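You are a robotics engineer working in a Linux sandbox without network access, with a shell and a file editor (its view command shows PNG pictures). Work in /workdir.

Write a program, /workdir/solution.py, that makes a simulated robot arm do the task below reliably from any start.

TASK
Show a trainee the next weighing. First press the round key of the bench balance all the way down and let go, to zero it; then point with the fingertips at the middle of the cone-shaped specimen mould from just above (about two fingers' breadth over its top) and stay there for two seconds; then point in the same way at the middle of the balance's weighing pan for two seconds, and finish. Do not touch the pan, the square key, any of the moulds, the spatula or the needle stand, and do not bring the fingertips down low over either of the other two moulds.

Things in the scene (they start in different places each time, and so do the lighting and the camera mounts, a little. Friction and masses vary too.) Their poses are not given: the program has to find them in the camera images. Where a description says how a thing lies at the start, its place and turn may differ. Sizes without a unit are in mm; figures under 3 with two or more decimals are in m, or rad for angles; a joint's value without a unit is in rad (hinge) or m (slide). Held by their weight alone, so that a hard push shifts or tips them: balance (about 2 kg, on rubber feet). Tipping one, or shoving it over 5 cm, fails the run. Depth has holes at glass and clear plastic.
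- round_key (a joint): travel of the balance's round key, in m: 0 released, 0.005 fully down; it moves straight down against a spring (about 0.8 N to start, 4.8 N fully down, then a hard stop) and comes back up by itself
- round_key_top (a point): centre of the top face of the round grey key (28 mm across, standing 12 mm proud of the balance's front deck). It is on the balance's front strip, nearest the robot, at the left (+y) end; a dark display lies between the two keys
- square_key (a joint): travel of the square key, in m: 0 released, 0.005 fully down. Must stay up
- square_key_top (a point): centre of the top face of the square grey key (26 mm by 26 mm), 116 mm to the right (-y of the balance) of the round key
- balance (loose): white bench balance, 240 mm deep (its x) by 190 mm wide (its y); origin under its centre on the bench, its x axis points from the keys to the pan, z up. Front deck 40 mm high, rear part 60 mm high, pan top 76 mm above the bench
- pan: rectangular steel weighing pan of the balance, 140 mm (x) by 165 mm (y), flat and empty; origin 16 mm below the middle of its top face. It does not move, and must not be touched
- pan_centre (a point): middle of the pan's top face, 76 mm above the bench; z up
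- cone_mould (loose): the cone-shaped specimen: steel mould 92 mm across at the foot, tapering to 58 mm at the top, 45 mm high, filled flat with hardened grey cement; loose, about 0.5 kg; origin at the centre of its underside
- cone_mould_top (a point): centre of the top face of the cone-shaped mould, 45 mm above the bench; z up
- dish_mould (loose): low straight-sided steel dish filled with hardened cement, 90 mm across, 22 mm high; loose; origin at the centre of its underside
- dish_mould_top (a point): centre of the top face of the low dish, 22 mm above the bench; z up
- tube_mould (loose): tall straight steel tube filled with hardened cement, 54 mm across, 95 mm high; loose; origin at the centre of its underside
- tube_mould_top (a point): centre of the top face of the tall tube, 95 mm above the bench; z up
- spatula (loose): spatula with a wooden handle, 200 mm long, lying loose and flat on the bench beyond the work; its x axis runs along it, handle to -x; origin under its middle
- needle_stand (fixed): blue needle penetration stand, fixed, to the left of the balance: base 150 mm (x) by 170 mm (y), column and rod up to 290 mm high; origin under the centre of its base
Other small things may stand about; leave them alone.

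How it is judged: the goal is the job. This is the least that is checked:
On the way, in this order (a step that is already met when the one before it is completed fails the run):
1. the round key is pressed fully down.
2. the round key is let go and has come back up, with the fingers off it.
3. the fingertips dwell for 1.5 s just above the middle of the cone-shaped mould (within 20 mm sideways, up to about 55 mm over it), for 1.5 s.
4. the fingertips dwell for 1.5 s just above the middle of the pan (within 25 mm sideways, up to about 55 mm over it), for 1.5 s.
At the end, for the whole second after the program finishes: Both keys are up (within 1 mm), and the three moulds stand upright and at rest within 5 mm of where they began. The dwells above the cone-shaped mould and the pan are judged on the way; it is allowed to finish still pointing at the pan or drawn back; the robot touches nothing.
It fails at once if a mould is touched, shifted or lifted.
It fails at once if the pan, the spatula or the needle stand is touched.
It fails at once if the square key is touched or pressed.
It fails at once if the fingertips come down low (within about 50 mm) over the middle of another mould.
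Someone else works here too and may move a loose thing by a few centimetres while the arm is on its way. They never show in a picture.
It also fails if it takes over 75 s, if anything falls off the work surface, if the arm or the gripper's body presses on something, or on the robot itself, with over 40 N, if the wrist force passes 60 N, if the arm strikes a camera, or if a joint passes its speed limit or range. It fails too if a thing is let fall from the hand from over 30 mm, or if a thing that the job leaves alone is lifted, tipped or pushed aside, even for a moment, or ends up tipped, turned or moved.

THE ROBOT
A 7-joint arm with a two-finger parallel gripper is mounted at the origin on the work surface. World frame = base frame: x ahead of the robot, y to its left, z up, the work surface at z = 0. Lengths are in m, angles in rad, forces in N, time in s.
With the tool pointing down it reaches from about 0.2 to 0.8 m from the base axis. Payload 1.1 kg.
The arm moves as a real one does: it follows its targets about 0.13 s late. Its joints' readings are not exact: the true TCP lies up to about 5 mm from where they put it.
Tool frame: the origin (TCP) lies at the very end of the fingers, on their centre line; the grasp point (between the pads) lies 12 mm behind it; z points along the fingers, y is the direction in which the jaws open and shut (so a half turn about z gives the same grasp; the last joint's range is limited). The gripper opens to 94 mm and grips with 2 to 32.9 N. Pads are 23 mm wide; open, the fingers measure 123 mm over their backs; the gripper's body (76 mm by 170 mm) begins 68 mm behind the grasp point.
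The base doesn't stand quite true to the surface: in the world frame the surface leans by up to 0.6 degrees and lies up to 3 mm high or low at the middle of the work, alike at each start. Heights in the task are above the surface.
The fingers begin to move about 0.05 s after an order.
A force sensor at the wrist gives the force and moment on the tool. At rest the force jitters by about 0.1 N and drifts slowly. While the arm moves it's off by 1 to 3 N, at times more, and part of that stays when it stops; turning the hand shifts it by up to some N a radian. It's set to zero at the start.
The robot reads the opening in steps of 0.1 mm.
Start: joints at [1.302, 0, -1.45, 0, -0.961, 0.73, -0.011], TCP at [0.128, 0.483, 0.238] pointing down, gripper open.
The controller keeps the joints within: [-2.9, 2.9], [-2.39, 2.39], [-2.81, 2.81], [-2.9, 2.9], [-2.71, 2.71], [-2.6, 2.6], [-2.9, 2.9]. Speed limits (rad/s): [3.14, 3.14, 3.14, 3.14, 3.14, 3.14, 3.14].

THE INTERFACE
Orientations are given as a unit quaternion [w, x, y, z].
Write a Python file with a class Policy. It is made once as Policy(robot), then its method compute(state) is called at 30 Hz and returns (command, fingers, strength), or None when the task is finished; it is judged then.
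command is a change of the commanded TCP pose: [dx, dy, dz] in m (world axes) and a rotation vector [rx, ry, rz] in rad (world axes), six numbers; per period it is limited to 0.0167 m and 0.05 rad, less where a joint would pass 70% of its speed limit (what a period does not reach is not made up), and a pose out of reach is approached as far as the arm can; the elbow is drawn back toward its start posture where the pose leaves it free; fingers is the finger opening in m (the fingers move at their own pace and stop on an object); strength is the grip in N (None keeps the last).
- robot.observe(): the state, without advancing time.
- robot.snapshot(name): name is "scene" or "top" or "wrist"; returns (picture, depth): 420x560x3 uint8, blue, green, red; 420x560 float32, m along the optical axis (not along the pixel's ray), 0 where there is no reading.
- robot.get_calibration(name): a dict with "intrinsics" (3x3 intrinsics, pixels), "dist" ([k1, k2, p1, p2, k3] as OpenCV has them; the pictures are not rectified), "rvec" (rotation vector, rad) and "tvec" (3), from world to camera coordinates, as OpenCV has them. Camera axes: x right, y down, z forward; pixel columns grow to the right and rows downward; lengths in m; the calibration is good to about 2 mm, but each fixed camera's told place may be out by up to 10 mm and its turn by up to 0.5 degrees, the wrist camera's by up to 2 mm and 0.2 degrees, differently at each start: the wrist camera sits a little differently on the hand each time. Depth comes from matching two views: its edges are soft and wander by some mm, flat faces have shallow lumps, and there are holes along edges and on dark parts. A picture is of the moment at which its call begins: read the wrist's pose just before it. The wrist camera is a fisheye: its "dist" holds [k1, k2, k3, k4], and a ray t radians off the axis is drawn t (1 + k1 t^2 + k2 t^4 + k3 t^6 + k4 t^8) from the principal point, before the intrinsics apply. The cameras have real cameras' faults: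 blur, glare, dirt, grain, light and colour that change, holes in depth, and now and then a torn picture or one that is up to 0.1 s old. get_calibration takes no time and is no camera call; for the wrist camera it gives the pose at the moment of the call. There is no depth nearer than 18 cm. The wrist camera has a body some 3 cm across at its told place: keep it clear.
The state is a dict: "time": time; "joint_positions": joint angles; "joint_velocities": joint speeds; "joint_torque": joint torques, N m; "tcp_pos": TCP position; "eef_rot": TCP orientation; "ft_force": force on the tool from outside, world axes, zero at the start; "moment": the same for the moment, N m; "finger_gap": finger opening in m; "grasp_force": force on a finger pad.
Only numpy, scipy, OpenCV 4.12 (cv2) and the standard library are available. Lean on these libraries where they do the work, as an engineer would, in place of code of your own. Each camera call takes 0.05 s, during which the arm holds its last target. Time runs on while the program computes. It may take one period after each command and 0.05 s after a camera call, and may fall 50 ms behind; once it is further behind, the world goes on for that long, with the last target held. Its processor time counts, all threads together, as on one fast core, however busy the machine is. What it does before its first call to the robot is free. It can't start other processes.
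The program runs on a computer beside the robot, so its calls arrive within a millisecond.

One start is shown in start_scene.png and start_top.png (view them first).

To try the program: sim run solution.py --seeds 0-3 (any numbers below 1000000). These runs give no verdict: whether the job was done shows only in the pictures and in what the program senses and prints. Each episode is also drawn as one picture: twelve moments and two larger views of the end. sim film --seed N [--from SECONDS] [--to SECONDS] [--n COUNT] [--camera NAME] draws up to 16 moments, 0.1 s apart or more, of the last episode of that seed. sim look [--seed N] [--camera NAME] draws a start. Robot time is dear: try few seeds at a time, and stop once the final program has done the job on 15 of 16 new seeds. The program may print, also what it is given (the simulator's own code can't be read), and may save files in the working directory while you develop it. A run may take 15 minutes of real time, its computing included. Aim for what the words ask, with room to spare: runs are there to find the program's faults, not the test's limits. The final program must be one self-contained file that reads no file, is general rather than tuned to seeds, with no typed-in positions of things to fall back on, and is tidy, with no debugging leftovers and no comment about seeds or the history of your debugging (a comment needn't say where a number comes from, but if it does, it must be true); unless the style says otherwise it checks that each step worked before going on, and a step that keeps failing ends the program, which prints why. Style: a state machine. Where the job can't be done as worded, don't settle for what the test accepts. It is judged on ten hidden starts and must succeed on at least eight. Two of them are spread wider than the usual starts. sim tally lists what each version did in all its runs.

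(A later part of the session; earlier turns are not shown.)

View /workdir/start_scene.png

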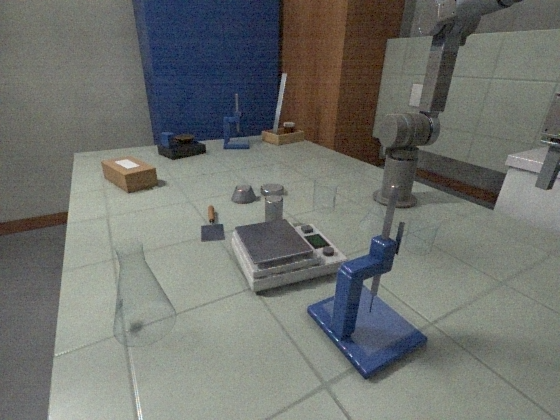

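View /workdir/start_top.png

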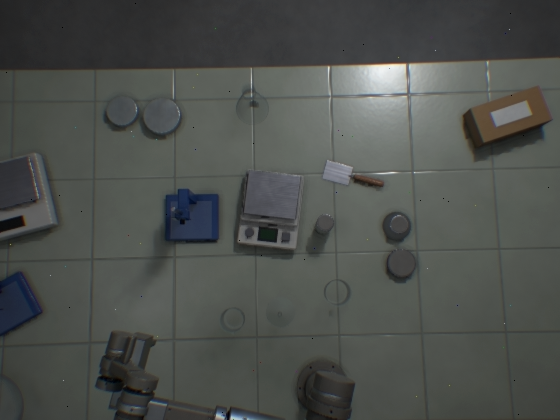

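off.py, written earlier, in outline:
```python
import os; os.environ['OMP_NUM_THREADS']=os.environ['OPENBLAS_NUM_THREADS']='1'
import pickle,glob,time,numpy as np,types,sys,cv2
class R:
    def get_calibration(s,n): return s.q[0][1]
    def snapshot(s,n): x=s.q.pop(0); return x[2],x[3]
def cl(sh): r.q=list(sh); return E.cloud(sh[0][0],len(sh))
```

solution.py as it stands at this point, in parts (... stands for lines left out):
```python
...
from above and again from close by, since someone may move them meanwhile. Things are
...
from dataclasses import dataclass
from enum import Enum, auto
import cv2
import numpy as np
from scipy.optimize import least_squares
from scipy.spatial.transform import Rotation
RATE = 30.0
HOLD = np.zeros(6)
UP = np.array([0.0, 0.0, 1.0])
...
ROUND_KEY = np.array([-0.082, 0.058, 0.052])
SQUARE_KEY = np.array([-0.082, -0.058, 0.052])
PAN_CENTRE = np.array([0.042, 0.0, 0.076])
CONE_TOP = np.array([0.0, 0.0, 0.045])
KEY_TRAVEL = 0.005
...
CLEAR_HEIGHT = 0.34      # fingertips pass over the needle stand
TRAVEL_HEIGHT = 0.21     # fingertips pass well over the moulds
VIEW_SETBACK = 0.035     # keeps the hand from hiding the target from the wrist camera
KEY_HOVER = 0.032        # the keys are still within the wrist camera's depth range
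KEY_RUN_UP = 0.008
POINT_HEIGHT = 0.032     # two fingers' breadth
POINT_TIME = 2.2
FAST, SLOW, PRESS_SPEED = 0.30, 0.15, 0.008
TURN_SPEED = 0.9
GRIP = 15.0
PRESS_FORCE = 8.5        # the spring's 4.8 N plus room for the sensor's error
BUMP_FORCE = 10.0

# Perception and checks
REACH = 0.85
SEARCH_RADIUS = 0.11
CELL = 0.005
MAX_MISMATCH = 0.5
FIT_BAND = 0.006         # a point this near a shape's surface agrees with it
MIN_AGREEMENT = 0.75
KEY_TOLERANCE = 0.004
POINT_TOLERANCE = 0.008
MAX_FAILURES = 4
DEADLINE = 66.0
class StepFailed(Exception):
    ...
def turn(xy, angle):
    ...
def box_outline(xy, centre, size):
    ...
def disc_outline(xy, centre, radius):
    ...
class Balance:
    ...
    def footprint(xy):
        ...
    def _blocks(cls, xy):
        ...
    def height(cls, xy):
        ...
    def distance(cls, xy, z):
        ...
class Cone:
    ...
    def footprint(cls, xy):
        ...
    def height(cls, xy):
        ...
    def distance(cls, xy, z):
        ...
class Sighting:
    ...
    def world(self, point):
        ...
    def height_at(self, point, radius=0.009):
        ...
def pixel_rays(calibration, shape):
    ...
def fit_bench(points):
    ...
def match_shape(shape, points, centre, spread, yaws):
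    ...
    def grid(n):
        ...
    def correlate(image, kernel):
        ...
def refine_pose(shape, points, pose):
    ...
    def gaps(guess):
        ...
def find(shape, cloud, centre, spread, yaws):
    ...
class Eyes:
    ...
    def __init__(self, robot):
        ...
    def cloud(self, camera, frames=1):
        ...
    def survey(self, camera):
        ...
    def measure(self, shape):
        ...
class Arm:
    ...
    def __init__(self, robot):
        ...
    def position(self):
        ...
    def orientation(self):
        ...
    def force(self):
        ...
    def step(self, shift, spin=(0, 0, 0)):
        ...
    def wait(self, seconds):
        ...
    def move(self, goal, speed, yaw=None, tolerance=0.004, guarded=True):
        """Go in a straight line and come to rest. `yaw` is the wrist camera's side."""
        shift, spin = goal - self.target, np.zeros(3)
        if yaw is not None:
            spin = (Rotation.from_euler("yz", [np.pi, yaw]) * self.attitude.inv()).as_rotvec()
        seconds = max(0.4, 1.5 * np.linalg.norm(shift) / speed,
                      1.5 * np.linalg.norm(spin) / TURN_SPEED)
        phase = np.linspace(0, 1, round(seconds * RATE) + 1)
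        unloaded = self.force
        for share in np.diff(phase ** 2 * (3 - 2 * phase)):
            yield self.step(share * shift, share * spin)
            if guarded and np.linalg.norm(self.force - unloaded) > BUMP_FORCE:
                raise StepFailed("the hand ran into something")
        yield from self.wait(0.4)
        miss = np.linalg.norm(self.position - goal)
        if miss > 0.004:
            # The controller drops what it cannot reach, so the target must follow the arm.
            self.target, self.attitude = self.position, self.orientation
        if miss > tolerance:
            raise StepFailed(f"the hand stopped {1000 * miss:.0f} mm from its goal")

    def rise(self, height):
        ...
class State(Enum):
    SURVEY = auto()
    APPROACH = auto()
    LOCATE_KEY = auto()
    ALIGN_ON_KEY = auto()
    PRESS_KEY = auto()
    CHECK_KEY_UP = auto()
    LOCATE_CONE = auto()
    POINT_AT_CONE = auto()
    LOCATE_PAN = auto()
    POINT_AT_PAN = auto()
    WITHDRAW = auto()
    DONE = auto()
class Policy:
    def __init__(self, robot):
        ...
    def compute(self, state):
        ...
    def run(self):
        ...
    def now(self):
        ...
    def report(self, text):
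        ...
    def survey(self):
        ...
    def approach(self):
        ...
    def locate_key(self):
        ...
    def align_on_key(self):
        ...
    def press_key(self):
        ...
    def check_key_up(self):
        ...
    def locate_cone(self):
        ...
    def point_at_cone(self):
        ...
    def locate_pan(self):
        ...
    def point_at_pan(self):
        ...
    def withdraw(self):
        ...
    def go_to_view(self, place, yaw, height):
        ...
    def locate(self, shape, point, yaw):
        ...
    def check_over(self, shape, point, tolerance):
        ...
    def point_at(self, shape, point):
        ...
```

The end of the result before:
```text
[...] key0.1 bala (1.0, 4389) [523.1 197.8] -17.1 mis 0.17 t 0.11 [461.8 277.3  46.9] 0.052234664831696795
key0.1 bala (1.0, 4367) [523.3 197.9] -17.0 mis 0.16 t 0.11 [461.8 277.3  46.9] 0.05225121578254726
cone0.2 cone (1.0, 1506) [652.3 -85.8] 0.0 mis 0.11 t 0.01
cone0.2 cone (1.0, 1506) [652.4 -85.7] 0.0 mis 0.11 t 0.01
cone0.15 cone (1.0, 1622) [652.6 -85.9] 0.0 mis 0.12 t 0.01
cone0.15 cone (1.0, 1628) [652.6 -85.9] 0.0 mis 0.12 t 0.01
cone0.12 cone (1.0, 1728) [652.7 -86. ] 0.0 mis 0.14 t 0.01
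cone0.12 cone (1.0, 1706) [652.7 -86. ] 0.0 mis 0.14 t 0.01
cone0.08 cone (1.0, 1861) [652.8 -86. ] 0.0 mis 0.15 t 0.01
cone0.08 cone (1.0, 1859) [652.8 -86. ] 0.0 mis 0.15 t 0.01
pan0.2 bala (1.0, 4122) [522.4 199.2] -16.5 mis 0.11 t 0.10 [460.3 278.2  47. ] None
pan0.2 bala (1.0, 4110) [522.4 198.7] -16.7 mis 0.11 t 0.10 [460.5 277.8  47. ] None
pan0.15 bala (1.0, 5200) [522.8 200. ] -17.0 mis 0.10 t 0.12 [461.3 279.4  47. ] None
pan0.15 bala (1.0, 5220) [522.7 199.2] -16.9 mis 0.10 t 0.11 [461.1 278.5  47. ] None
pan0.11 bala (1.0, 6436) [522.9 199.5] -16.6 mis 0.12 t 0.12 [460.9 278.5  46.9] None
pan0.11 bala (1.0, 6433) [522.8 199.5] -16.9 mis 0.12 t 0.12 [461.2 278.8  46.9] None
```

```bash
cd /workdir; cat > tail.txt <<'E'

import pickle, time
class Rec:
    def __init__(s,r): s.r=r; s.shots=[]; s.tag=''
    def observe(s): return s.r.observe()
    def get_calibration(s,n): return s.r.get_calibration(n)
    def snapshot(s,n):
        c=s.r.get_calibration(n); st=s.r.observe(); im,d=s.r.snapshot(n); s.shots.append((n,c,im,d,s.p.state.name,st)); return im,d
Base=Policy
class Policy(Base):
    def __init__(s,r):
        s.rec=Rec(r); s.rec.p=s; super().__init__(s.rec); s.log=[]
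    def compute(s,st):
        s.log.append((s.state.name,st,s.arm.target.copy()))
        c=super().compute(st)
        if c is None:
            f=f'/workdir/data/r{time.time():.3f}.pkl'; print(f)
            pickle.dump({'shots':s.rec.shots,'log':s.log},open(f,'wb'))
        return c
E
cat solution.py tail.txt > dev.py; sim run dev.py --seeds 0-1
```

```text
seed 0: ran (30.47 s, 0.43 s of it while the program computed)
  peaks (forces smoothed over 0.04 s; joint_speed as a share of its limit): {'wrist_N': 11.69, 'joint_speed': 0.21}
  printed:
     12.0 s PRESS_KEY: key pressed to its stop and let go: it gave 4.3 mm and held 10.5 N
     13.9 s CHECK_KEY_UP: key is up again, 52.8 mm over the bench
     20.9 s POINT_AT_CONE: pointed from 32 mm above, 1.3 mm aside
     28.2 s POINT_AT_PAN: pointed from 32 mm above, 0.4 mm aside
    /workdir/data/r1799214626.822.pkl
seed 1: ran (30.23 s, 0.53 s of it while the program computed)
  peaks (forces smoothed over 0.04 s; joint_speed as a share of its limit): {'wrist_N': 11.34, 'joint_speed': 0.22}
  printed:
     11.1 s PRESS_KEY: key pressed to its stop and let go: it gave 4.2 mm and held 10.6 N
     13.1 s CHECK_KEY_UP: key is up again, 52.8 mm over the bench
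     20.1 s POINT_AT_CONE: pointed from 31 mm above, 1.7 mm aside
     28.0 s POINT_AT_PAN: pointed from 31 mm above, 0.3 mm aside
    /workdir/data/r1799214626.489.pkl
seed 0 drawn, picture: /workdir/pics/film_6_0.png
seed 1 drawn, picture: /workdir/pics/film_6_1.png
2 run
```

```bash
cd /workdir; python3 -c "
import pickle,numpy as np
D=pickle.load(open('data/r1799214626.822.pkl','rb'))
for n,st,t in D['log']:
    if n=='PRESS_KEY' and t[2]<.062: print('%.2f cmd %.1f z %.1f'%(st['time'],t[2]*1e3,st['tcp_pos'][2]*1e3),((st['tcp_pos']-t)[:2]*1e3).round(1),st['ft_force'].round(1),st['finger_gap'])
"
cat > ana.py <<'E'
from off import *
for f in sys.argv[1:]:
    print(f);D=pickle.load(open(f,'rb'))
    for x in D['shots']:
        if x[0]=='wrist':
            p=x[5]['tcp_pos'];tr('%5.1f %-14s'%(x[5]['time'],x[4]),S.Cone if 'CONE' in x[4] else S.Balance,cl([x]),p[:2],.18)
E
python3 ana.py data/r*; sim film --seed 0 --from 9 --to 12.2 --n 9 --camera scene
```

View /workdir/pics/film_6_0.png

```text
7.88 cmd 60.4 z 71.4 [1.  0.4] [ 4.1 -6.4  0.8] 0.000464
7.92 cmd 58.0 z 68.6 [0.9 0.3] [ 4.  -5.4  0.5] 0.000464
7.95 cmd 56.1 z 65.6 [0.6 0.2] [ 3.6 -6.5  0.3] 0.000464
7.98 cmd 54.8 z 62.7 [ 0.4 -0. ] [ 3.4 -7.  -0.1] 0.000464
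8.02 cmd 54.3 z 60.0 [ 0.1 -0.2] [ 4.  -7.1 -0.4] 0.000464
8.05 cmd 54.3 z 57.8 [-0.1 -0.4] [ 4.2 -6.2 -0.9] 0.000464
8.08 cmd 54.3 z 56.1 [-0.3 -0.5] [ 4.3 -6.3 -0.4] 0.000464
8.12 cmd 54.3 z 55.1 [-0.4 -0.5] [ 3.9 -6.6 -0.3] 0.000464
8.15 cmd 54.3 z 54.6 [-0.4 -0.5] [ 3.9 -6.7 -0.2] 0.000464
8.18 cmd 54.3 z 54.5 [-0.2 -0.4] [ 4.1 -6.7 -0.1] 0.000464
8.22 cmd 54.3 z 54.6 [ 0.  -0.3] [ 3.9 -6.7  0.3] 0.000464
8.25 cmd 54.3 z 54.6 [ 0.1 -0.2] [ 4.  -7.   0.2] 0.000464
8.28 cmd 54.3 z 54.6 [ 0.1 -0.2] [ 3.9 -6.8  0.1] 0.000464
8.32 cmd 54.3 z 54.6 [ 0.1 -0.2] [ 3.9 -6.7  0.2] 0.000464
8.35 cmd 54.3 z 54.6 [ 0.1 -0.2] [ 3.8 -7.   0.4] 0.000464
8.38 cmd 54.3 z 54.6 [ 0.1 -0.2] [ 3.8 -6.8  0.2] 0.000464
8.42 cmd 54.3 z 54.6 [ 0.2 -0.2] [ 3.9 -6.8  0.2] 0.000464
8.45 cmd 54.3 z 54.6 [ 0.2 -0.2] [ 3.9 -6.7  0.4] 0.000464
8.48 cmd 54.3 z 54.6 [ 0.2 -0.1] [ 3.9 -6.9  0.2] 0.000464
8.52 cmd 54.3 z 54.6 [ 0.2 -0.2] [ 3.8 -6.9  0.1] 0.000464
8.55 cmd 54.1 z 54.6 [ 0.2 -0.2] [ 3.8 -6.9  0.1] 0.000464
8.58 cmd 53.8 z 54.6 [ 0.2 -0.2] [ 3.9 -6.7  0.1] 0.000464
8.62 cmd 53.5 z 54.6 [ 0.2 -0.1] [ 3.8 -7.2  0.2] 0.000464
8.65 cmd 53.3 z 54.6 [ 0.3 -0.1] [ 3.9 -7.2  0. ] 0.000464
8.68 cmd 53.0 z 54.6 [ 0.3 -0.1] [ 3.8 -7.  -0. ] 0.000464
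8.72 cmd 52.7 z 54.6 [0.4 0. ] [ 4.  -7.   0.3] 0.000464
8.75 cmd 52.5 z 54.6 [0.5 0.1] [ 4.  -6.8  0. ] 0.000464
8.78 cmd 52.2 z 54.6 [0.6 0.1] [ 4.1 -6.8  0. ] 0.000464
8.82 cmd 51.9 z 54.6 [0.8 0.2] [ 3.8 -6.6 -0.4] 0.000464
8.85 cmd 51.7 z 54.6 [1.1 0.5] [ 3.9 -6.6 -0.2] 0.000464
8.88 cmd 51.4 z 54.6 [1.3 0.6] [ 4.  -6.6  0. ] 0.000464
8.92 cmd 51.1 z 54.3 [1.3 0.6] [ 4.  -6.7  0.5] 0.000464
8.95 cmd 50.9 z 53.7 [1.2 0.4] [ 3.2 -7.1 -0.1] 0.000464
8.98 cmd 50.6 z 53.1 [0.9 0.3] [ 3.7 -7.2  0.4] 0.000464
9.02 cmd 50.3 z 52.5 [0.6 0.1] [ 3.7 -7.   0.1] 0.000464
9.05 cmd 50.1 z 52.0 [0.5 0.1] [ 3.5 -7.3 -0.2] 0.000464
9.08 cmd 49.8 z 51.7 [0.4 0. ] [ 3.4 -7.2  0. ] 0.000464
9.12 cmd 49.5 z 51.3 [ 0.4 -0. ] [ 3.7 -7.2 -0.1] 0.000464
9.15 cmd 49.3 z 51.0 [ 0.4 -0. ] [ 4.  -6.9 -0. ] 0.000464
9.18 cmd 49.0 z 50.7 [ 0.4 -0. ] [ 3.9 -6.9  0.1] 0.000464
9.22 cmd 48.7 z 50.5 [ 0.4 -0. ] [ 3.8 -7.2  0. ] 0.000464
9.25 cmd 48.5 z 50.2 [0.3 0.1] [ 4.  -6.9  0.2] 0.000464
9.28 cmd 48.2 z 49.9 [0.2 0.3] [ 4.1 -6.9  0.3] 0.000464
9.32 cmd 47.9 z 49.7 [0.2 0.4] [ 4.1 -6.7  0.1] 0.000464
9.35 cmd 47.7 z 49.4 [0.2 0.4] [ 4.5 -6.8  0. ] 0.000464
9.38 cmd 47.4 z 49.1 [0.2 0.4] [ 4.4 -6.6 -0.1] 0.000464
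9.42 cmd 47.1 z 48.9 [0.2 0.4] [ 4.1 -6.9 -0.1] 0.000464
9.45 cmd 46.9 z 48.6 [0.2 0.4] [ 4.  -6.8 -0. ] 0.000464
9.48 cmd 46.6 z 48.3 [0.2 0.4] [ 4.2 -6.9 -0.1] 0.000464
9.52 cmd 46.3 z 48.0 [0.1 0.3] [ 4.1 -6.9 -0.4] 0.000464
9.55 cmd 46.1 z 47.8 [0.1 0.4] [ 4.2 -6.9 -0.2] 0.000464
9.58 cmd 45.8 z 47.5 [0.1 0.4] [ 4.1 -6.9 -0.1] 0.000464
9.62 cmd 45.5 z 47.3 [0.1 0.4] [ 4.3 -7.   0. ] 0.000464
9.65 cmd 45.3 z 47.0 [0.1 0.4] [ 4.1 -7.4  0.2] 0.000464
9.68 cmd 45.0 z 46.8 [0.2 0.4] [ 4.  -7.3  0.8] 0.000464
9.72 cmd 44.7 z 46.6 [0.2 0.4] [ 3.7 -7.4  0.7] 0.000464
9.75 cmd 44.5 z 46.4 [0.1 0.4] [ 3.7 -7.6  1. ] 0.000464
9.78 cmd 44.2 z 46.1 [0.1 0.4] [ 3.7 -7.5  1.2] 0.000464
9.82 cmd 43.9 z 45.9 [0.1 0.4] [ 4.  -7.4  1.4] 0.000464
9.85 cmd 43.7 z 45.6 [0.2 0.4] [ 4.  -7.4  2. ] 0.000464
9.88 cmd 43.4 z 45.4 [0.2 0.4] [ 3.7 -7.7  1.8] 0.000464
9.92 cmd 43.1 z 45.1 [0.2 0.4] [ 3.7 -7.5  2.3] 0.000464
9.95 cmd 42.9 z 44.9 [0.2 0.4] [ 3.6 -7.6  2.6] 0.000464
9.98 cmd 42.6 z 44.6 [0.2 0.4] [ 3.4 -7.7  2.5] 0.000464
10.02 cmd 42.3 z 44.4 [0.2 0.4] [ 3.1 -7.8  2.7] 0.000464
10.05 cmd 42.1 z 44.1 [0.2 0.4] [ 3.2 -7.6  2.8] 0.000464
10.08 cmd 41.8 z 43.9 [0.2 0.4] [ 3.5 -7.4  3.1] 0.000464
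10.12 cmd 41.5 z 43.6 [0.2 0.4] [ 3.8 -7.7  3.4] 0.000464
10.15 cmd 41.3 z 43.3 [0.2 0.4] [ 3.6 -7.5  3.5] 0.000464
10.18 cmd 41.0 z 43.1 [0.2 0.4] [ 3.6 -7.7  3.6] 0.000464
10.22 cmd 40.7 z 42.8 [0.2 0.3] [ 3.2 -8.   3.8] 0.000464
10.25 cmd 40.5 z 42.5 [0.2 0.4] [ 3.1 -8.1  4.3] 0.000464
10.28 cmd 40.2 z 42.3 [0.2 0.4] [ 3.5 -8.3  4.2] 0.000464
10.32 cmd 39.9 z 42.0 [0.2 0.4] [ 3.3 -8.6  4.5] 0.000464
10.35 cmd 39.7 z 41.8 [0.2 0.4] [ 3.1 -8.7  6.6] 0.000464
10.38 cmd 39.4 z 41.7 [0.2 0.4] [ 2.5 -8.8  8.5] 0.000464
10.42 cmd 39.1 z 41.7 [0.2 0.4] [ 2.4 -8.9  9.3] 0.000464
10.45 cmd 39.1 z 41.6 [0.2 0.4] [ 2.3 -8.9  9.6] 0.000464
10.48 cmd 39.1 z 41.6 [0.2 0.4] [ 2.3 -9.  10.4] 0.000464
10.52 cmd 39.1 z 41.6 [0.2 0.4] [ 2.  -9.  10.8] 0.000464
10.55 cmd 39.1 z 41.6 [0.2 0.4] [ 2.1 -9.  10.9] 0.000464
10.58 cmd 39.1 z 41.6 [0.2 0.4] [ 2.  -9.1 10.8] 0.000464
10.62 cmd 39.1 z 41.6 [0.2 0.3] [ 1.9 -9.1 11. ] 0.000464
10.65 cmd 39.1 z 41.6 [0.2 0.4] [ 2. -9. 11.] 0.000464
10.68 cmd 39.1 z 41.6 [0.2 0.4] [ 2.1 -9.  10.9] 0.000464
10.72 cmd 39.1 z 41.6 [0.2 0.4] [ 2.  -9.1 11. ] 0.000464
10.75 cmd 39.1 z 41.6 [0.2 0.4] [ 1.7 -9.  10.9] 0.000464
10.78 cmd 39.1 z 41.6 [0.2 0.4] [ 1.7 -9.4 11. ] 0.000464
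10.82 cmd 39.1 z 41.6 [0.2 0.4] [ 1.5 -9.4 11.1] 0.000464
10.85 cmd 39.3 z 41.6 [0.2 0.4] [ 1.5 -9.4 11.1] 0.000464
10.88 cmd 39.9 z 41.6 [0.2 0.3] [ 1.5 -9.4 11.4] 0.000464
10.92 cmd 40.8 z 41.6 [0.2 0.4] [ 1.5 -9.4 11.2] 0.000464
10.95 cmd 42.0 z 41.6 [0.2 0.4] [ 1.5 -9.4 11.2] 0.000464
10.98 cmd 43.5 z 41.6 [0.2 0.4] [ 1.6 -9.4 11.2] 0.000464
11.02 cmd 45.3 z 41.6 [0.2 0.4] [ 1.5 -9.4 11.1] 0.000464
11.05 cmd 47.2 z 41.6 [0.2 0.4] [ 1.5 -9.4 11.2] 0.000464
11.08 cmd 49.3 z 41.6 [0.2 0.3] [ 2.4 -9.  10.5] 0.000464
11.12 cmd 51.5 z 41.6 [0.1 0.3] [ 3.7 -7.9  9.7] 0.000464
11.15 cmd 53.9 z 41.8 [0.1 0.3] [ 5.3 -6.7  5.7] 0.000464
11.18 cmd 56.3 z 42.3 [0.1 0.3] [ 6.3 -5.9  3.4] 0.000464
11.22 cmd 58.7 z 43.3 [0.1 0.3] [ 6.  -5.3  1.9] 0.000464
11.25 cmd 61.2 z 45.0 [-0.2  0.2] [ 6.  -5.1  1.8] 0.000464
data/r1799214626.489.pkl
  4.9 LOCATE_KEY     bala (1.0, 6314) [564.4 205.7] 17.4 mis 0.14 t 0.08 [468.8 236.5  45.1] 0.05244975446563267
  6.8 ALIGN_ON_KEY   bala (1.0, 5163) [564.5 204. ] 17.0 mis 0.21 t 0.09 [469.1 235.5  46.1] None
 13.0 CHECK_KEY_UP   bala (1.0, 6383) [564.8 205.9] 17.7 mis 0.14 t 0.07 [469.  236.2  45. ] 0.052763437040934336
 15.9 LOCATE_CONE    cone (1.0, 1755) [ 473.9 -304.1] 0.0 mis 0.10 t 0.01
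 17.8 POINT_AT_CONE  cone (1.0, 2496) [ 474.5 -305. ] 0.0 mis 0.09 t 0.01
 20.0 POINT_AT_CONE  cone (1.0, 2532) [ 474.5 -305. ] 0.0 mis 0.12 t 0.01
 24.1 LOCATE_PAN     bala (1.0, 4802) [563.5 206. ] 17.6 mis 0.13 t 0.07 [467.8 236.4  45.6] None
 25.7 POINT_AT_PAN   bala (1.0, 5657) [563.3 206. ] 17.5 mis 0.15 t 0.08 [467.7 236.7  46.4] None
 27.9 POINT_AT_PAN   bala (1.0, 5239) [563.2 205.6] 18.0 mis 0.15 t 0.08 [467.2 235.4  46.5] None
data/r1799214626.822.pkl
  5.7 LOCATE_KEY     bala (1.0, 6383) [514.5 218.5] -19.7 mis 0.13 t 0.08 [456.9 300.8  45.9] 0.05273544913380722
  7.6 ALIGN_ON_KEY   bala (1.0, 5083) [513.5 217.9] -20.4 mis 0.22 t 0.08 [456.9 300.9  46.3] None
 13.9 CHECK_KEY_UP   bala (1.0, 6389) [514.7 218.6] -19.8 mis 0.12 t 0.07 [457.2 301.   45.8] 0.0528547095643848
 16.9 LOCATE_CONE    cone (1.0, 1737) [ 675.5 -148.7] 0.0 mis 0.07 t 0.01
 18.7 POINT_AT_CONE  cone (1.0, 2335) [ 676.1 -149.2] 0.0 mis 0.09 t 0.01
 20.9 POINT_AT_CONE  cone (1.0, 2358) [ 676.1 -149.3] 0.0 mis 0.09 t 0.01
 24.4 LOCATE_PAN     bala (1.0, 4650) [513.2 219.5] -19.7 mis 0.12 t 0.07 [455.5 301.7  46.1] None
 26.0 POINT_AT_PAN   bala (1.0, 5568) [513.1 219.9] -19.6 mis 0.13 t 0.08 [455.3 302.   46.6] None
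 28.2 POINT_AT_PAN   bala (1.0, 5250) [512.7 219.3] -19.4 mis 0.13 t 0.07 [454.6 301.2  46.6] None
picture: /workdir/pics/part_0_0.png
```

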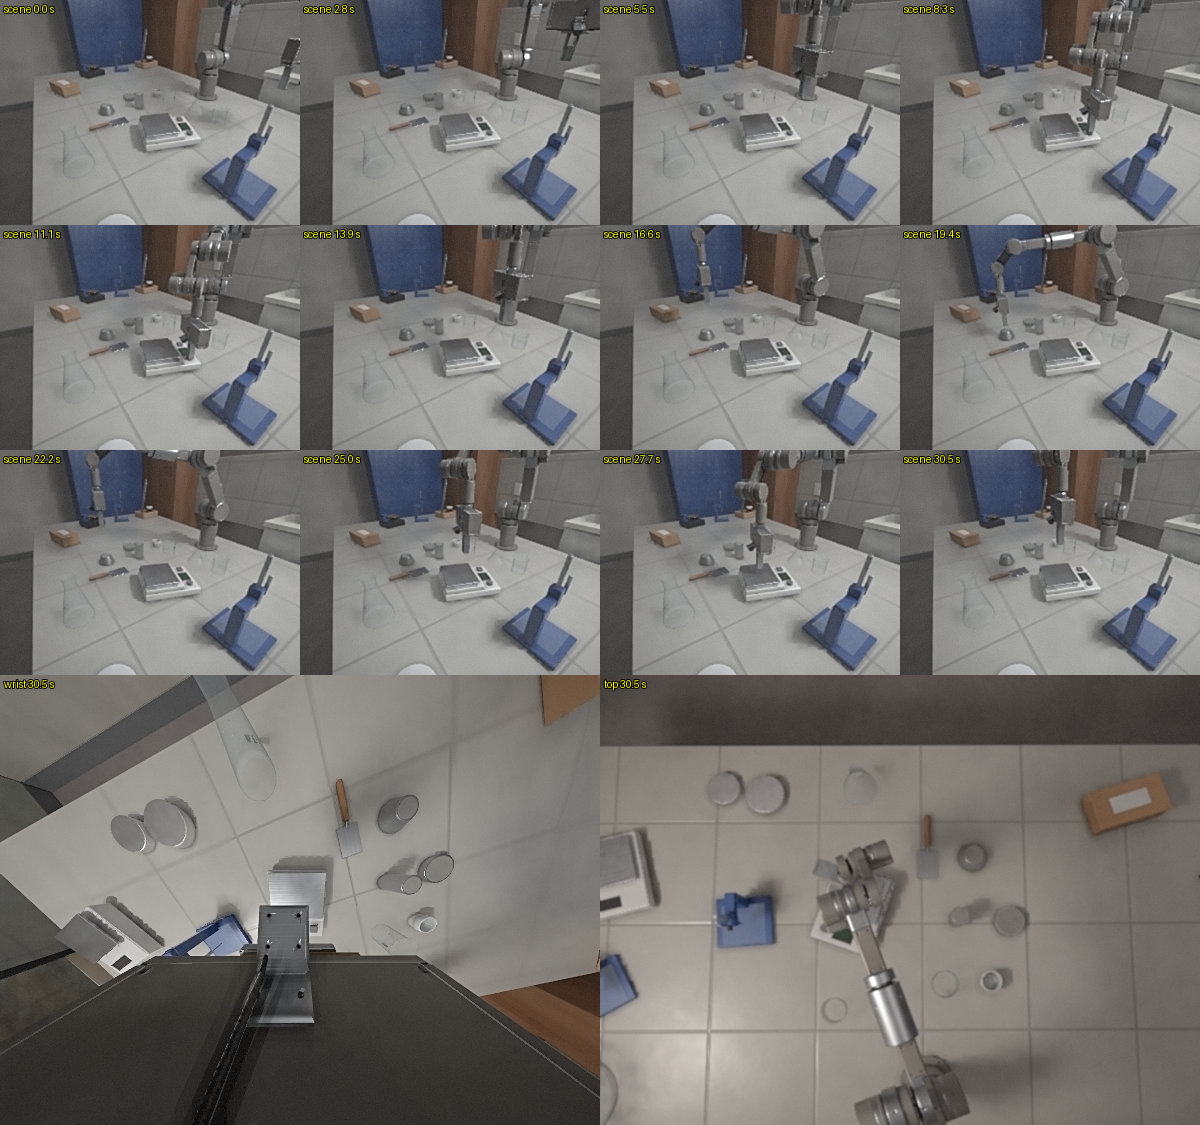

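```bash
cd /workdir; python3 - <<'E'
s=open('solution.py').read()
def rep(a,b):
    global s
    if b in s: return
    assert s.count(a)==1,a
    s=s.replace(a,b)
rep("BUMP_FORCE = 10.0\n","BUMP_FORCE = 10.0\nFORCE_PER_RADIAN = 8.0   # turning the hand shifts the force reading\n")
rep("        unloaded = self.force\n","        unloaded = self.force\n        limit = BUMP_FORCE + FORCE_PER_RADIAN * np.linalg.norm(spin)\n")
rep("unloaded) > BUMP_FORCE:","unloaded) > limit:")
open('solution.py','w').write(s)
E
for s in $(seq 10 39); do sim look --seed $s --camera top | awk '{print $2}'; done > looks.txt; python3 -c "
import cv2,numpy as np
I=[cv2.putText(cv2.imread(f.strip())[90:360,110:470].copy(),str(10+i),(5,20),0,.7,(0,0,255),2) for i,f in enumerate(open('looks.txt'))]
cv2.imwrite('m.png',np.vstack([np.hstack(I[k:k+5]) for k in range(0,30,5)]))"
```

View /workdir/m.png

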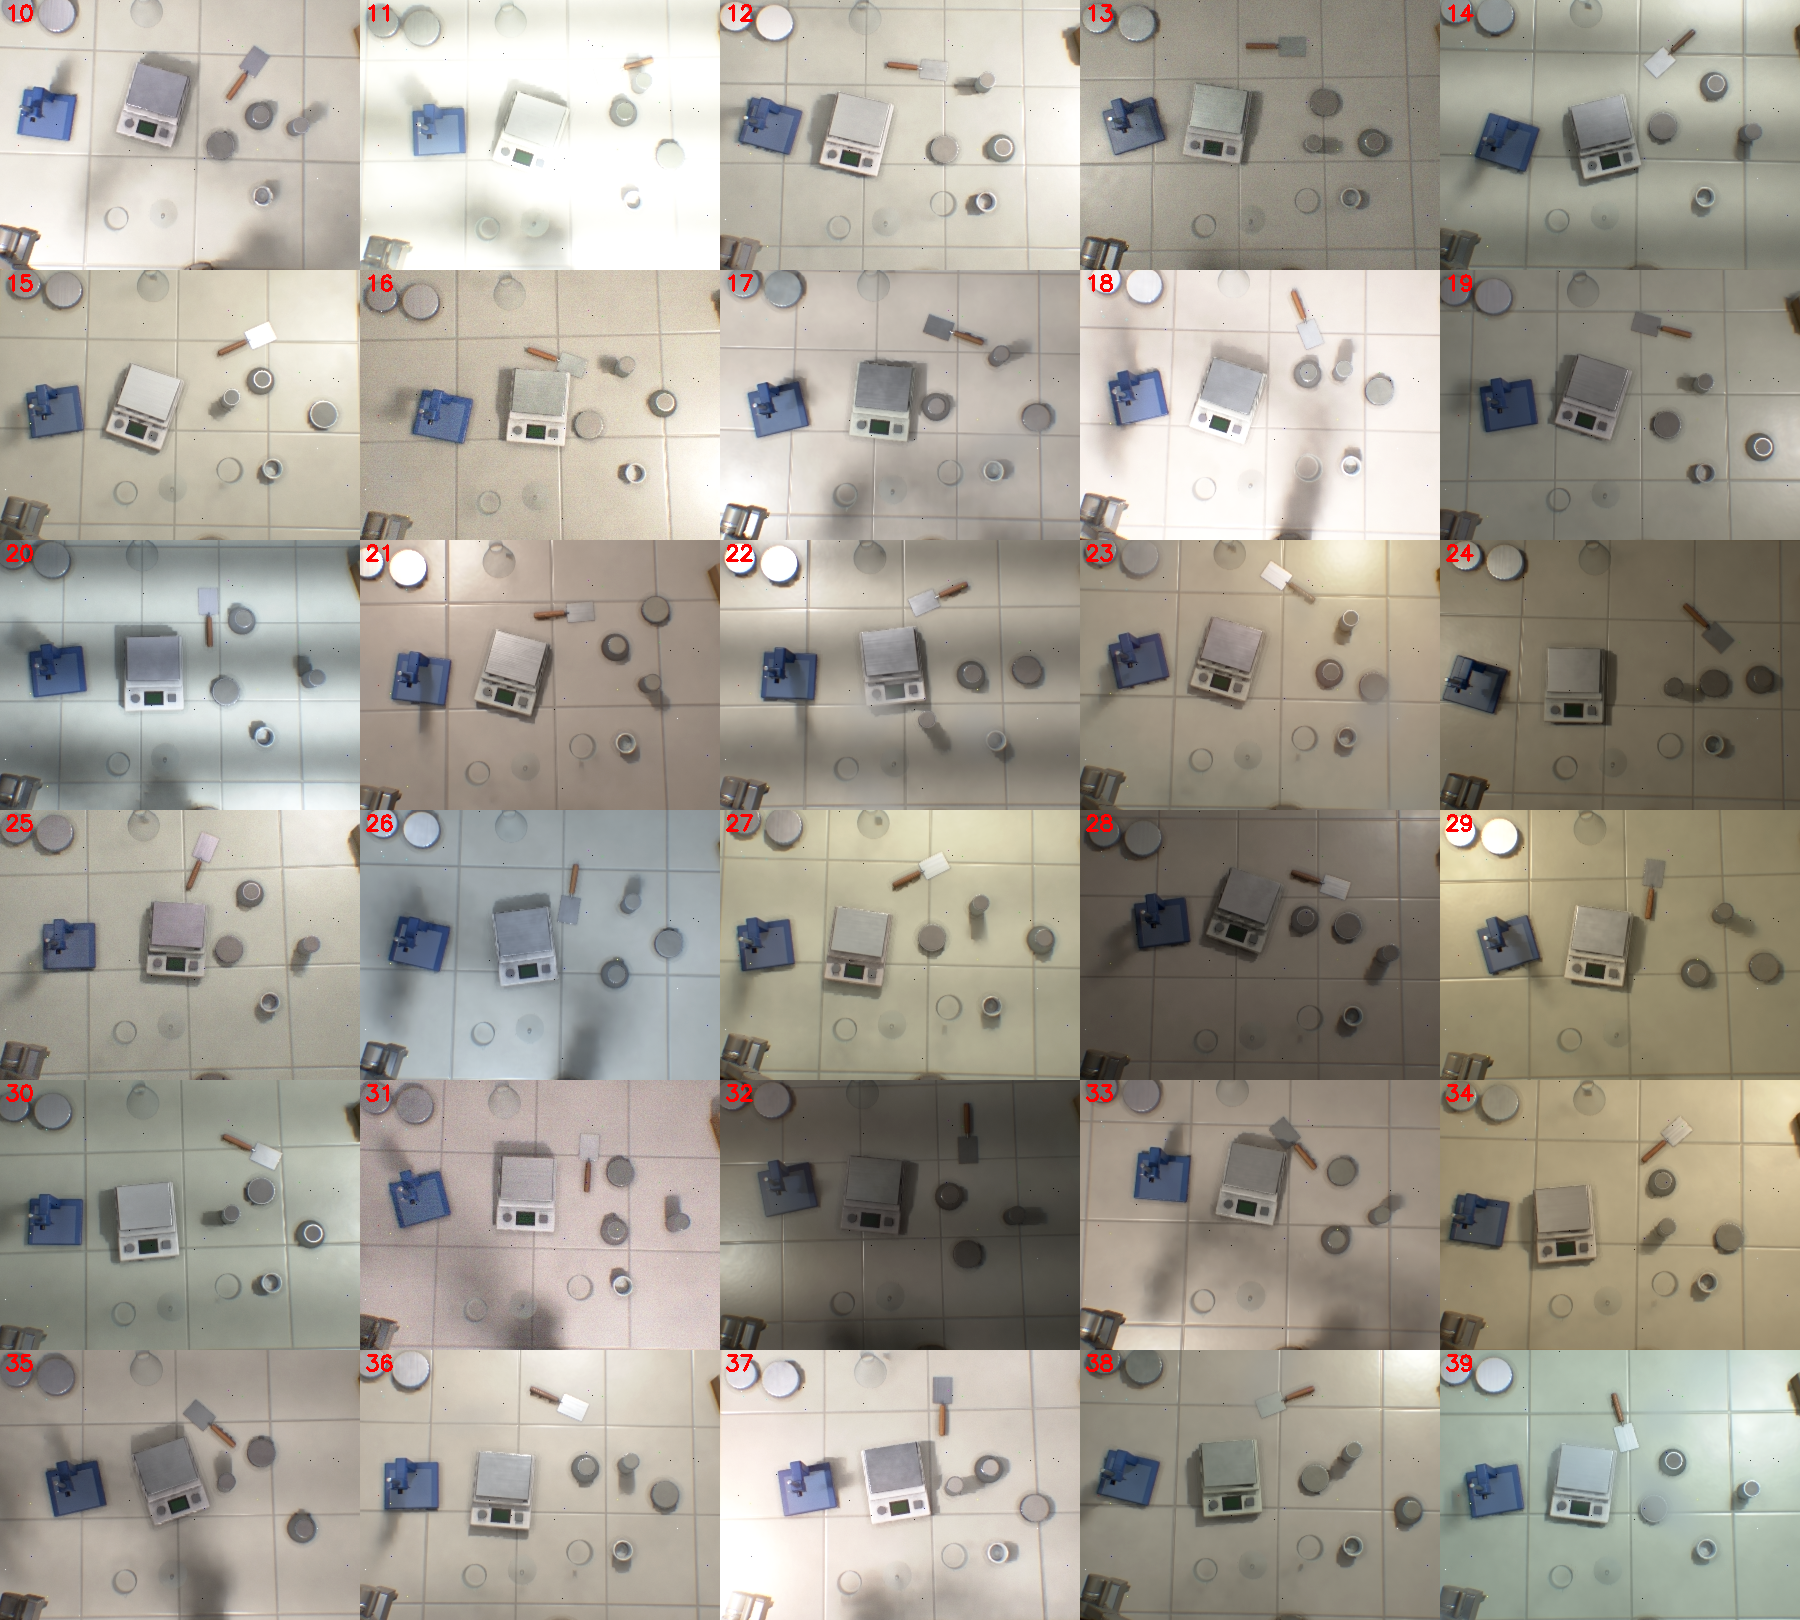

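```bash
cd /workdir; mkdir -p old; mv data/r* old/; cat solution.py tail.txt > dev.py; for s in 2 11 28 32 37; do sim run dev.py --seeds $s; done
cat >> ana.py <<'E'
    for shape in(S.Balance,S.Cone): tr('top',shape,cl(D['shots'][:3]),np.zeros(2),S.REACH)
E
python3 ana.py data/r*
```

```text
seed 2: ran (33.43 s, 0.67 s of it while the program computed)
  peaks (forces smoothed over 0.04 s; joint_speed as a share of its limit): {'wrist_N': 11.86, 'joint_speed': 0.21}; upsets: ['balance was moved 19 mm at 6.5 s']
  printed:
      7.6 s ALIGN_ON_KEY: trying again: the balance is 18 mm from where it was seen
     15.8 s PRESS_KEY: key pressed to its stop and let go: it gave 4.4 mm and held 10.8 N
     17.8 s CHECK_KEY_UP: key is up again, 52.4 mm over the bench
     24.3 s POINT_AT_CONE: pointed from 33 mm above, 0.9 mm aside
     31.1 s POINT_AT_PAN: pointed from 32 mm above, 0.6 mm aside
    /workdir/data/r1799215140.904.pkl
seed 2 drawn, picture: /workdir/pics/film_7_2.png
1 run
seed 11: ran (29.52 s, 0.62 s of it while the program computed)
  peaks (forces smoothed over 0.04 s; joint_speed as a share of its limit): {'wrist_N': 11.05, 'joint_speed': 0.21}
  printed:
     12.0 s PRESS_KEY: key pressed to its stop and let go: it gave 4.5 mm and held 10.5 N
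     13.9 s CHECK_KEY_UP: key is up again, 52.3 mm over the bench
     20.4 s POINT_AT_CONE: pointed from 33 mm above, 1.0 mm aside
     27.3 s POINT_AT_PAN: pointed from 33 mm above, 0.4 mm aside
    /workdir/data/r1799215158.082.pkl
seed 11 drawn, picture: /workdir/pics/film_8_11.png
1 run
seed 28: ran (28.35 s, 0.58 s of it while the program computed)
  peaks (forces smoothed over 0.04 s; joint_speed as a share of its limit): {'wrist_N': 11.61, 'joint_speed': 0.29}
  printed:
     12.0 s PRESS_KEY: key pressed to its stop and let go: it gave 4.6 mm and held 10.8 N
     13.9 s CHECK_KEY_UP: key is up again, 52.5 mm over the bench
     19.8 s POINT_AT_CONE: pointed from 32 mm above, 1.0 mm aside
     26.1 s POINT_AT_PAN: pointed from 32 mm above, 0.6 mm aside
    /workdir/data/r1799215175.082.pkl
seed 28 drawn, picture: /workdir/pics/film_9_28.png
1 run
seed 32: ran (28.68 s, 0.75 s of it while the program computed)
  peaks (forces smoothed over 0.04 s; joint_speed as a share of its limit): {'wrist_N': 10.84, 'joint_speed': 0.21}
  printed:
     11.9 s PRESS_KEY: key pressed to its stop and let go: it gave 4.2 mm and held 10.3 N
     13.8 s CHECK_KEY_UP: key is up again, 52.3 mm over the bench
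     19.8 s POINT_AT_CONE: pointed from 32 mm above, 1.1 mm aside
     26.4 s POINT_AT_PAN: pointed from 32 mm above, 1.0 mm aside
    /workdir/data/r1799215192.421.pkl
seed 32 drawn, picture: /workdir/pics/film_10_32.png
1 run
seed 37: ran (28.72 s, 0.62 s of it while the program computed)
  peaks (forces smoothed over 0.04 s; joint_speed as a share of its limit): {'wrist_N': 11.4, 'joint_speed': 0.22}
  printed:
     11.4 s PRESS_KEY: key pressed to its stop and let go: it gave 4.5 mm and held 10.7 N
     13.3 s CHECK_KEY_UP: key is up again, 51.9 mm over the bench
     19.6 s POINT_AT_CONE: pointed from 33 mm above, 0.8 mm aside
     26.5 s POINT_AT_PAN: pointed from 33 mm above, 0.9 mm aside
    /workdir/data/r1799215209.501.pkl
seed 37 drawn, picture: /workdir/pics/film_11_37.png
1 run
data/r1799215140.904.pkl
  5.7 LOCATE_KEY     bala (1.0, 6418) [506.7 206.6] -16.6 mis 0.11 t 0.09 [444.7 285.7  46.8] 0.052143373027150594
  7.5 ALIGN_ON_KEY   bala (1.0, 6383) [523.  198.9] -16.9 mis 0.21 t 0.09 [461.4 278.2  46.7] 0.0523202709190319
  9.4 LOCATE_KEY     bala (1.0, 6370) [523.9 198.1] -16.8 mis 0.10 t 0.10 [462.1 277.3  46.9] 0.05236898606172127
 11.3 ALIGN_ON_KEY   bala (1.0, 5223) [523.3 198.6] -17.1 mis 0.21 t 0.09 [462.  278.2  46.7] None
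 17.7 CHECK_KEY_UP   bala (1.0, 6350) [523.4 198.2] -16.7 mis 0.12 t 0.08 [461.5 277.2  46.9] 0.05236325127420936
 20.2 LOCATE_CONE    cone (1.0, 1726) [652.  -85.6] 0.0 mis 0.10 t 0.01
 22.1 POINT_AT_CONE  cone (1.0, 2410) [652.7 -85.7] 0.0 mis 0.08 t 0.01
 24.3 POINT_AT_CONE  cone (1.0, 2424) [652.7 -85.8] 0.0 mis 0.08 t 0.01
 27.3 LOCATE_PAN     bala (1.0, 4716) [522.4 199.9] -17.0 mis 0.11 t 0.08 [461.  279.4  46.9] None
 28.9 POINT_AT_PAN   bala (1.0, 5898) [522.7 200.5] -16.7 mis 0.12 t 0.09 [460.8 279.6  46.9] None
 31.1 POINT_AT_PAN   bala (1.0, 5587) [522.3 200.2] -16.8 mis 0.12 t 0.09 [460.5 279.4  46.9] None
top bala (0.95, 6125) [522.7 214.7] -15.9 mis 0.15 t 0.21 [459.7 293.   57.2] 0.04879283103186879
top cone (0.98, 1765) [667.7 -81.8] 0.0 mis 0.16 t 0.06
data/r1799215158.082.pkl
  5.7 LOCATE_KEY     bala (1.0, 6382) [514.  131.4] -19.3 mis 0.12 t 0.08 [455.8 213.3  47.2] 0.05225341328605172
  7.6 ALIGN_ON_KEY   bala (1.0, 5307) [513.6 132.3] -19.7 mis 0.20 t 0.08 [456.  214.5  47.1] None
 13.9 CHECK_KEY_UP   bala (1.0, 6362) [513.9 131.7] -19.3 mis 0.12 t 0.08 [455.6 213.6  47.2] 0.05234928895222455
 16.3 LOCATE_CONE    cone (1.0, 1751) [ 582.4 -171.7] 0.0 mis 0.11 t 0.01
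 18.2 POINT_AT_CONE  cone (1.0, 2413) [ 583.3 -171.5] 0.0 mis 0.08 t 0.01
 20.4 POINT_AT_CONE  cone (1.0, 2433) [ 583.4 -171.6] 0.0 mis 0.07 t 0.01
 23.4 LOCATE_PAN     bala (1.0, 4711) [512.7 133.1] -19.6 mis 0.11 t 0.08 [454.9 215.2  47.3] None
 25.0 POINT_AT_PAN   bala (1.0, 5948) [513.1 133.8] -19.4 mis 0.14 t 0.09 [455.1 215.8  47.2] None
 27.2 POINT_AT_PAN   bala (1.0, 5916) [513.1 134.6] -19.3 mis 0.14 t 0.08 [455.  216.4  47.1] None
top bala (0.93, 5608) [504.4 134.1] -19.5 mis 0.17 t 0.19 [446.4 216.1  52.2] 0.05043853061888486
top cone (0.92, 1783) [ 574.3 -168.5] 0.0 mis 0.19 t 0.05
data/r1799215175.082.pkl
  5.7 LOCATE_KEY     bala (1.0, 6353) [637.3 152.3] -19.2 mis 0.12 t 0.09 [578.9 234.   46.2] 0.05229287643615613
  7.7 ALIGN_ON_KEY   bala (1.0, 5014) [636.8 152.1] -19.8 mis 0.19 t 0.08 [579.2 234.5  46.4] None
 13.9 CHECK_KEY_UP   bala (1.0, 6406) [637.  152.3] -19.3 mis 0.12 t 0.08 [578.7 234.2  46.2] 0.052439531705567616
 15.7 LOCATE_CONE    cone (1.0, 1734) [609.9 -42.2] 0.0 mis 0.07 t 0.01
 17.6 POINT_AT_CONE  cone (1.0, 2113) [610.3 -42.2] 0.0 mis 0.08 t 0.01
 19.8 POINT_AT_CONE  cone (1.0, 2169) [610.4 -42.2] 0.0 mis 0.09 t 0.01
 22.3 LOCATE_PAN     bala (1.0, 4591) [635.8 153.8] -19.4 mis 0.12 t 0.08 [577.7 235.7  45.9] None
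 23.9 POINT_AT_PAN   bala (1.0, 5376) [635.9 154.3] -19.0 mis 0.13 t 0.09 [577.2 235.8  46.1] None
 26.1 POINT_AT_PAN   bala (1.0, 4962) [635.5 154.5] -19.0 mis 0.14 t 0.08 [576.8 236.   46.1] None
top bala (0.96, 6041) [634.  168.4] -18.7 mis 0.16 t 0.22 [575.  249.7  54.3] 0.05049369934479438
top cone (0.96, 1809) [610.4 -30. ] 0.0 mis 0.13 t 0.06
data/r1799215192.421.pkl
  5.3 LOCATE_KEY     bala (1.0, 6316) [554.9 169.5] -7.8 mis 0.12 t 0.09 [481.6 238.1  48.8] 0.05219570008550577
  7.2 ALIGN_ON_KEY   bala (1.0, 4975) [555.  170.7] -7.3 mis 0.20 t 0.09 [481.  238.6  48.5] None
 13.7 CHECK_KEY_UP   bala (1.0, 6410) [554.9 169.4] -7.5 mis 0.12 t 0.08 [481.2 237.7  48.7] 0.05227121739531613
 15.7 LOCATE_CONE    cone (1.0, 1761) [546.6 -74.6] 0.0 mis 0.09 t 0.01
 17.6 POINT_AT_CONE  cone (1.0, 2201) [547.5 -74.9] 0.0 mis 0.09 t 0.01
 19.8 POINT_AT_CONE  cone (1.0, 2213) [547.6 -75. ] 0.0 mis 0.10 t 0.01
 22.5 LOCATE_PAN     bala (1.0, 4614) [554.8 171.4] -7.4 mis 0.11 t 0.10 [481.  239.5  49.1] None
 24.1 POINT_AT_PAN   bala (1.0, 5761) [554.2 171.5] -7.5 mis 0.14 t 0.08 [480.5 239.8  49. ] None
 26.4 POINT_AT_PAN   bala (1.0, 5345) [553.8 172.1] -7.9 mis 0.13 t 0.09 [480.5 240.8  49. ] None
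top bala (0.95, 6145) [555.4 191.7] -7.7 mis 0.15 t 0.21 [482.  260.2  50.5] 0.053155107338196395
top cone (0.97, 1840) [547.9 -54.9] 0.0 mis 0.19 t 0.06
data/r1799215209.501.pkl
  5.1 LOCATE_KEY     bala (1.0, 6429) [525.  122.9] 7.8 mis 0.11 t 0.09 [435.9 169.3  48.2] 0.052117642397656
  6.9 ALIGN_ON_KEY   bala (1.0, 5459) [524.9 123.3] 7.4 mis 0.19 t 0.09 [436.1 170.3  47.6] None
 13.2 CHECK_KEY_UP   bala (1.0, 6357) [525.1 123.2] 7.7 mis 0.12 t 0.09 [436.  169.6  48.2] 0.05194896065266692
 15.5 LOCATE_CONE    cone (1.0, 1731) [ 565.6 -179.6] 0.0 mis 0.07 t 0.01
 17.4 POINT_AT_CONE  cone (1.0, 2278) [ 565.9 -179.6] 0.0 mis 0.06 t 0.01
 19.6 POINT_AT_CONE  cone (1.0, 2317) [ 565.9 -179.5] 0.0 mis 0.07 t 0.01
 22.6 LOCATE_PAN     bala (1.0, 4685) [523.  124.1] 7.6 mis 0.11 t 0.10 [434.1 170.8  48.2] None
 24.2 POINT_AT_PAN   bala (1.0, 6071) [523.2 124.6] 7.6 mis 0.13 t 0.09 [434.3 171.2  47.8] None
 26.4 POINT_AT_PAN   bala (1.0, 5766) [522.8 124.7] 7.5 mis 0.12 t 0.09 [434.  171.5  47.8] None
top bala (0.95, 6167) [533.7 127.5] 9.2 mis 0.15 t 0.21 [443.5 171.6  49.4] 0.050511819711702766
top cone (0.97, 1845) [ 577.7 -175.5] 0.0 mis 0.18 t 0.06
```

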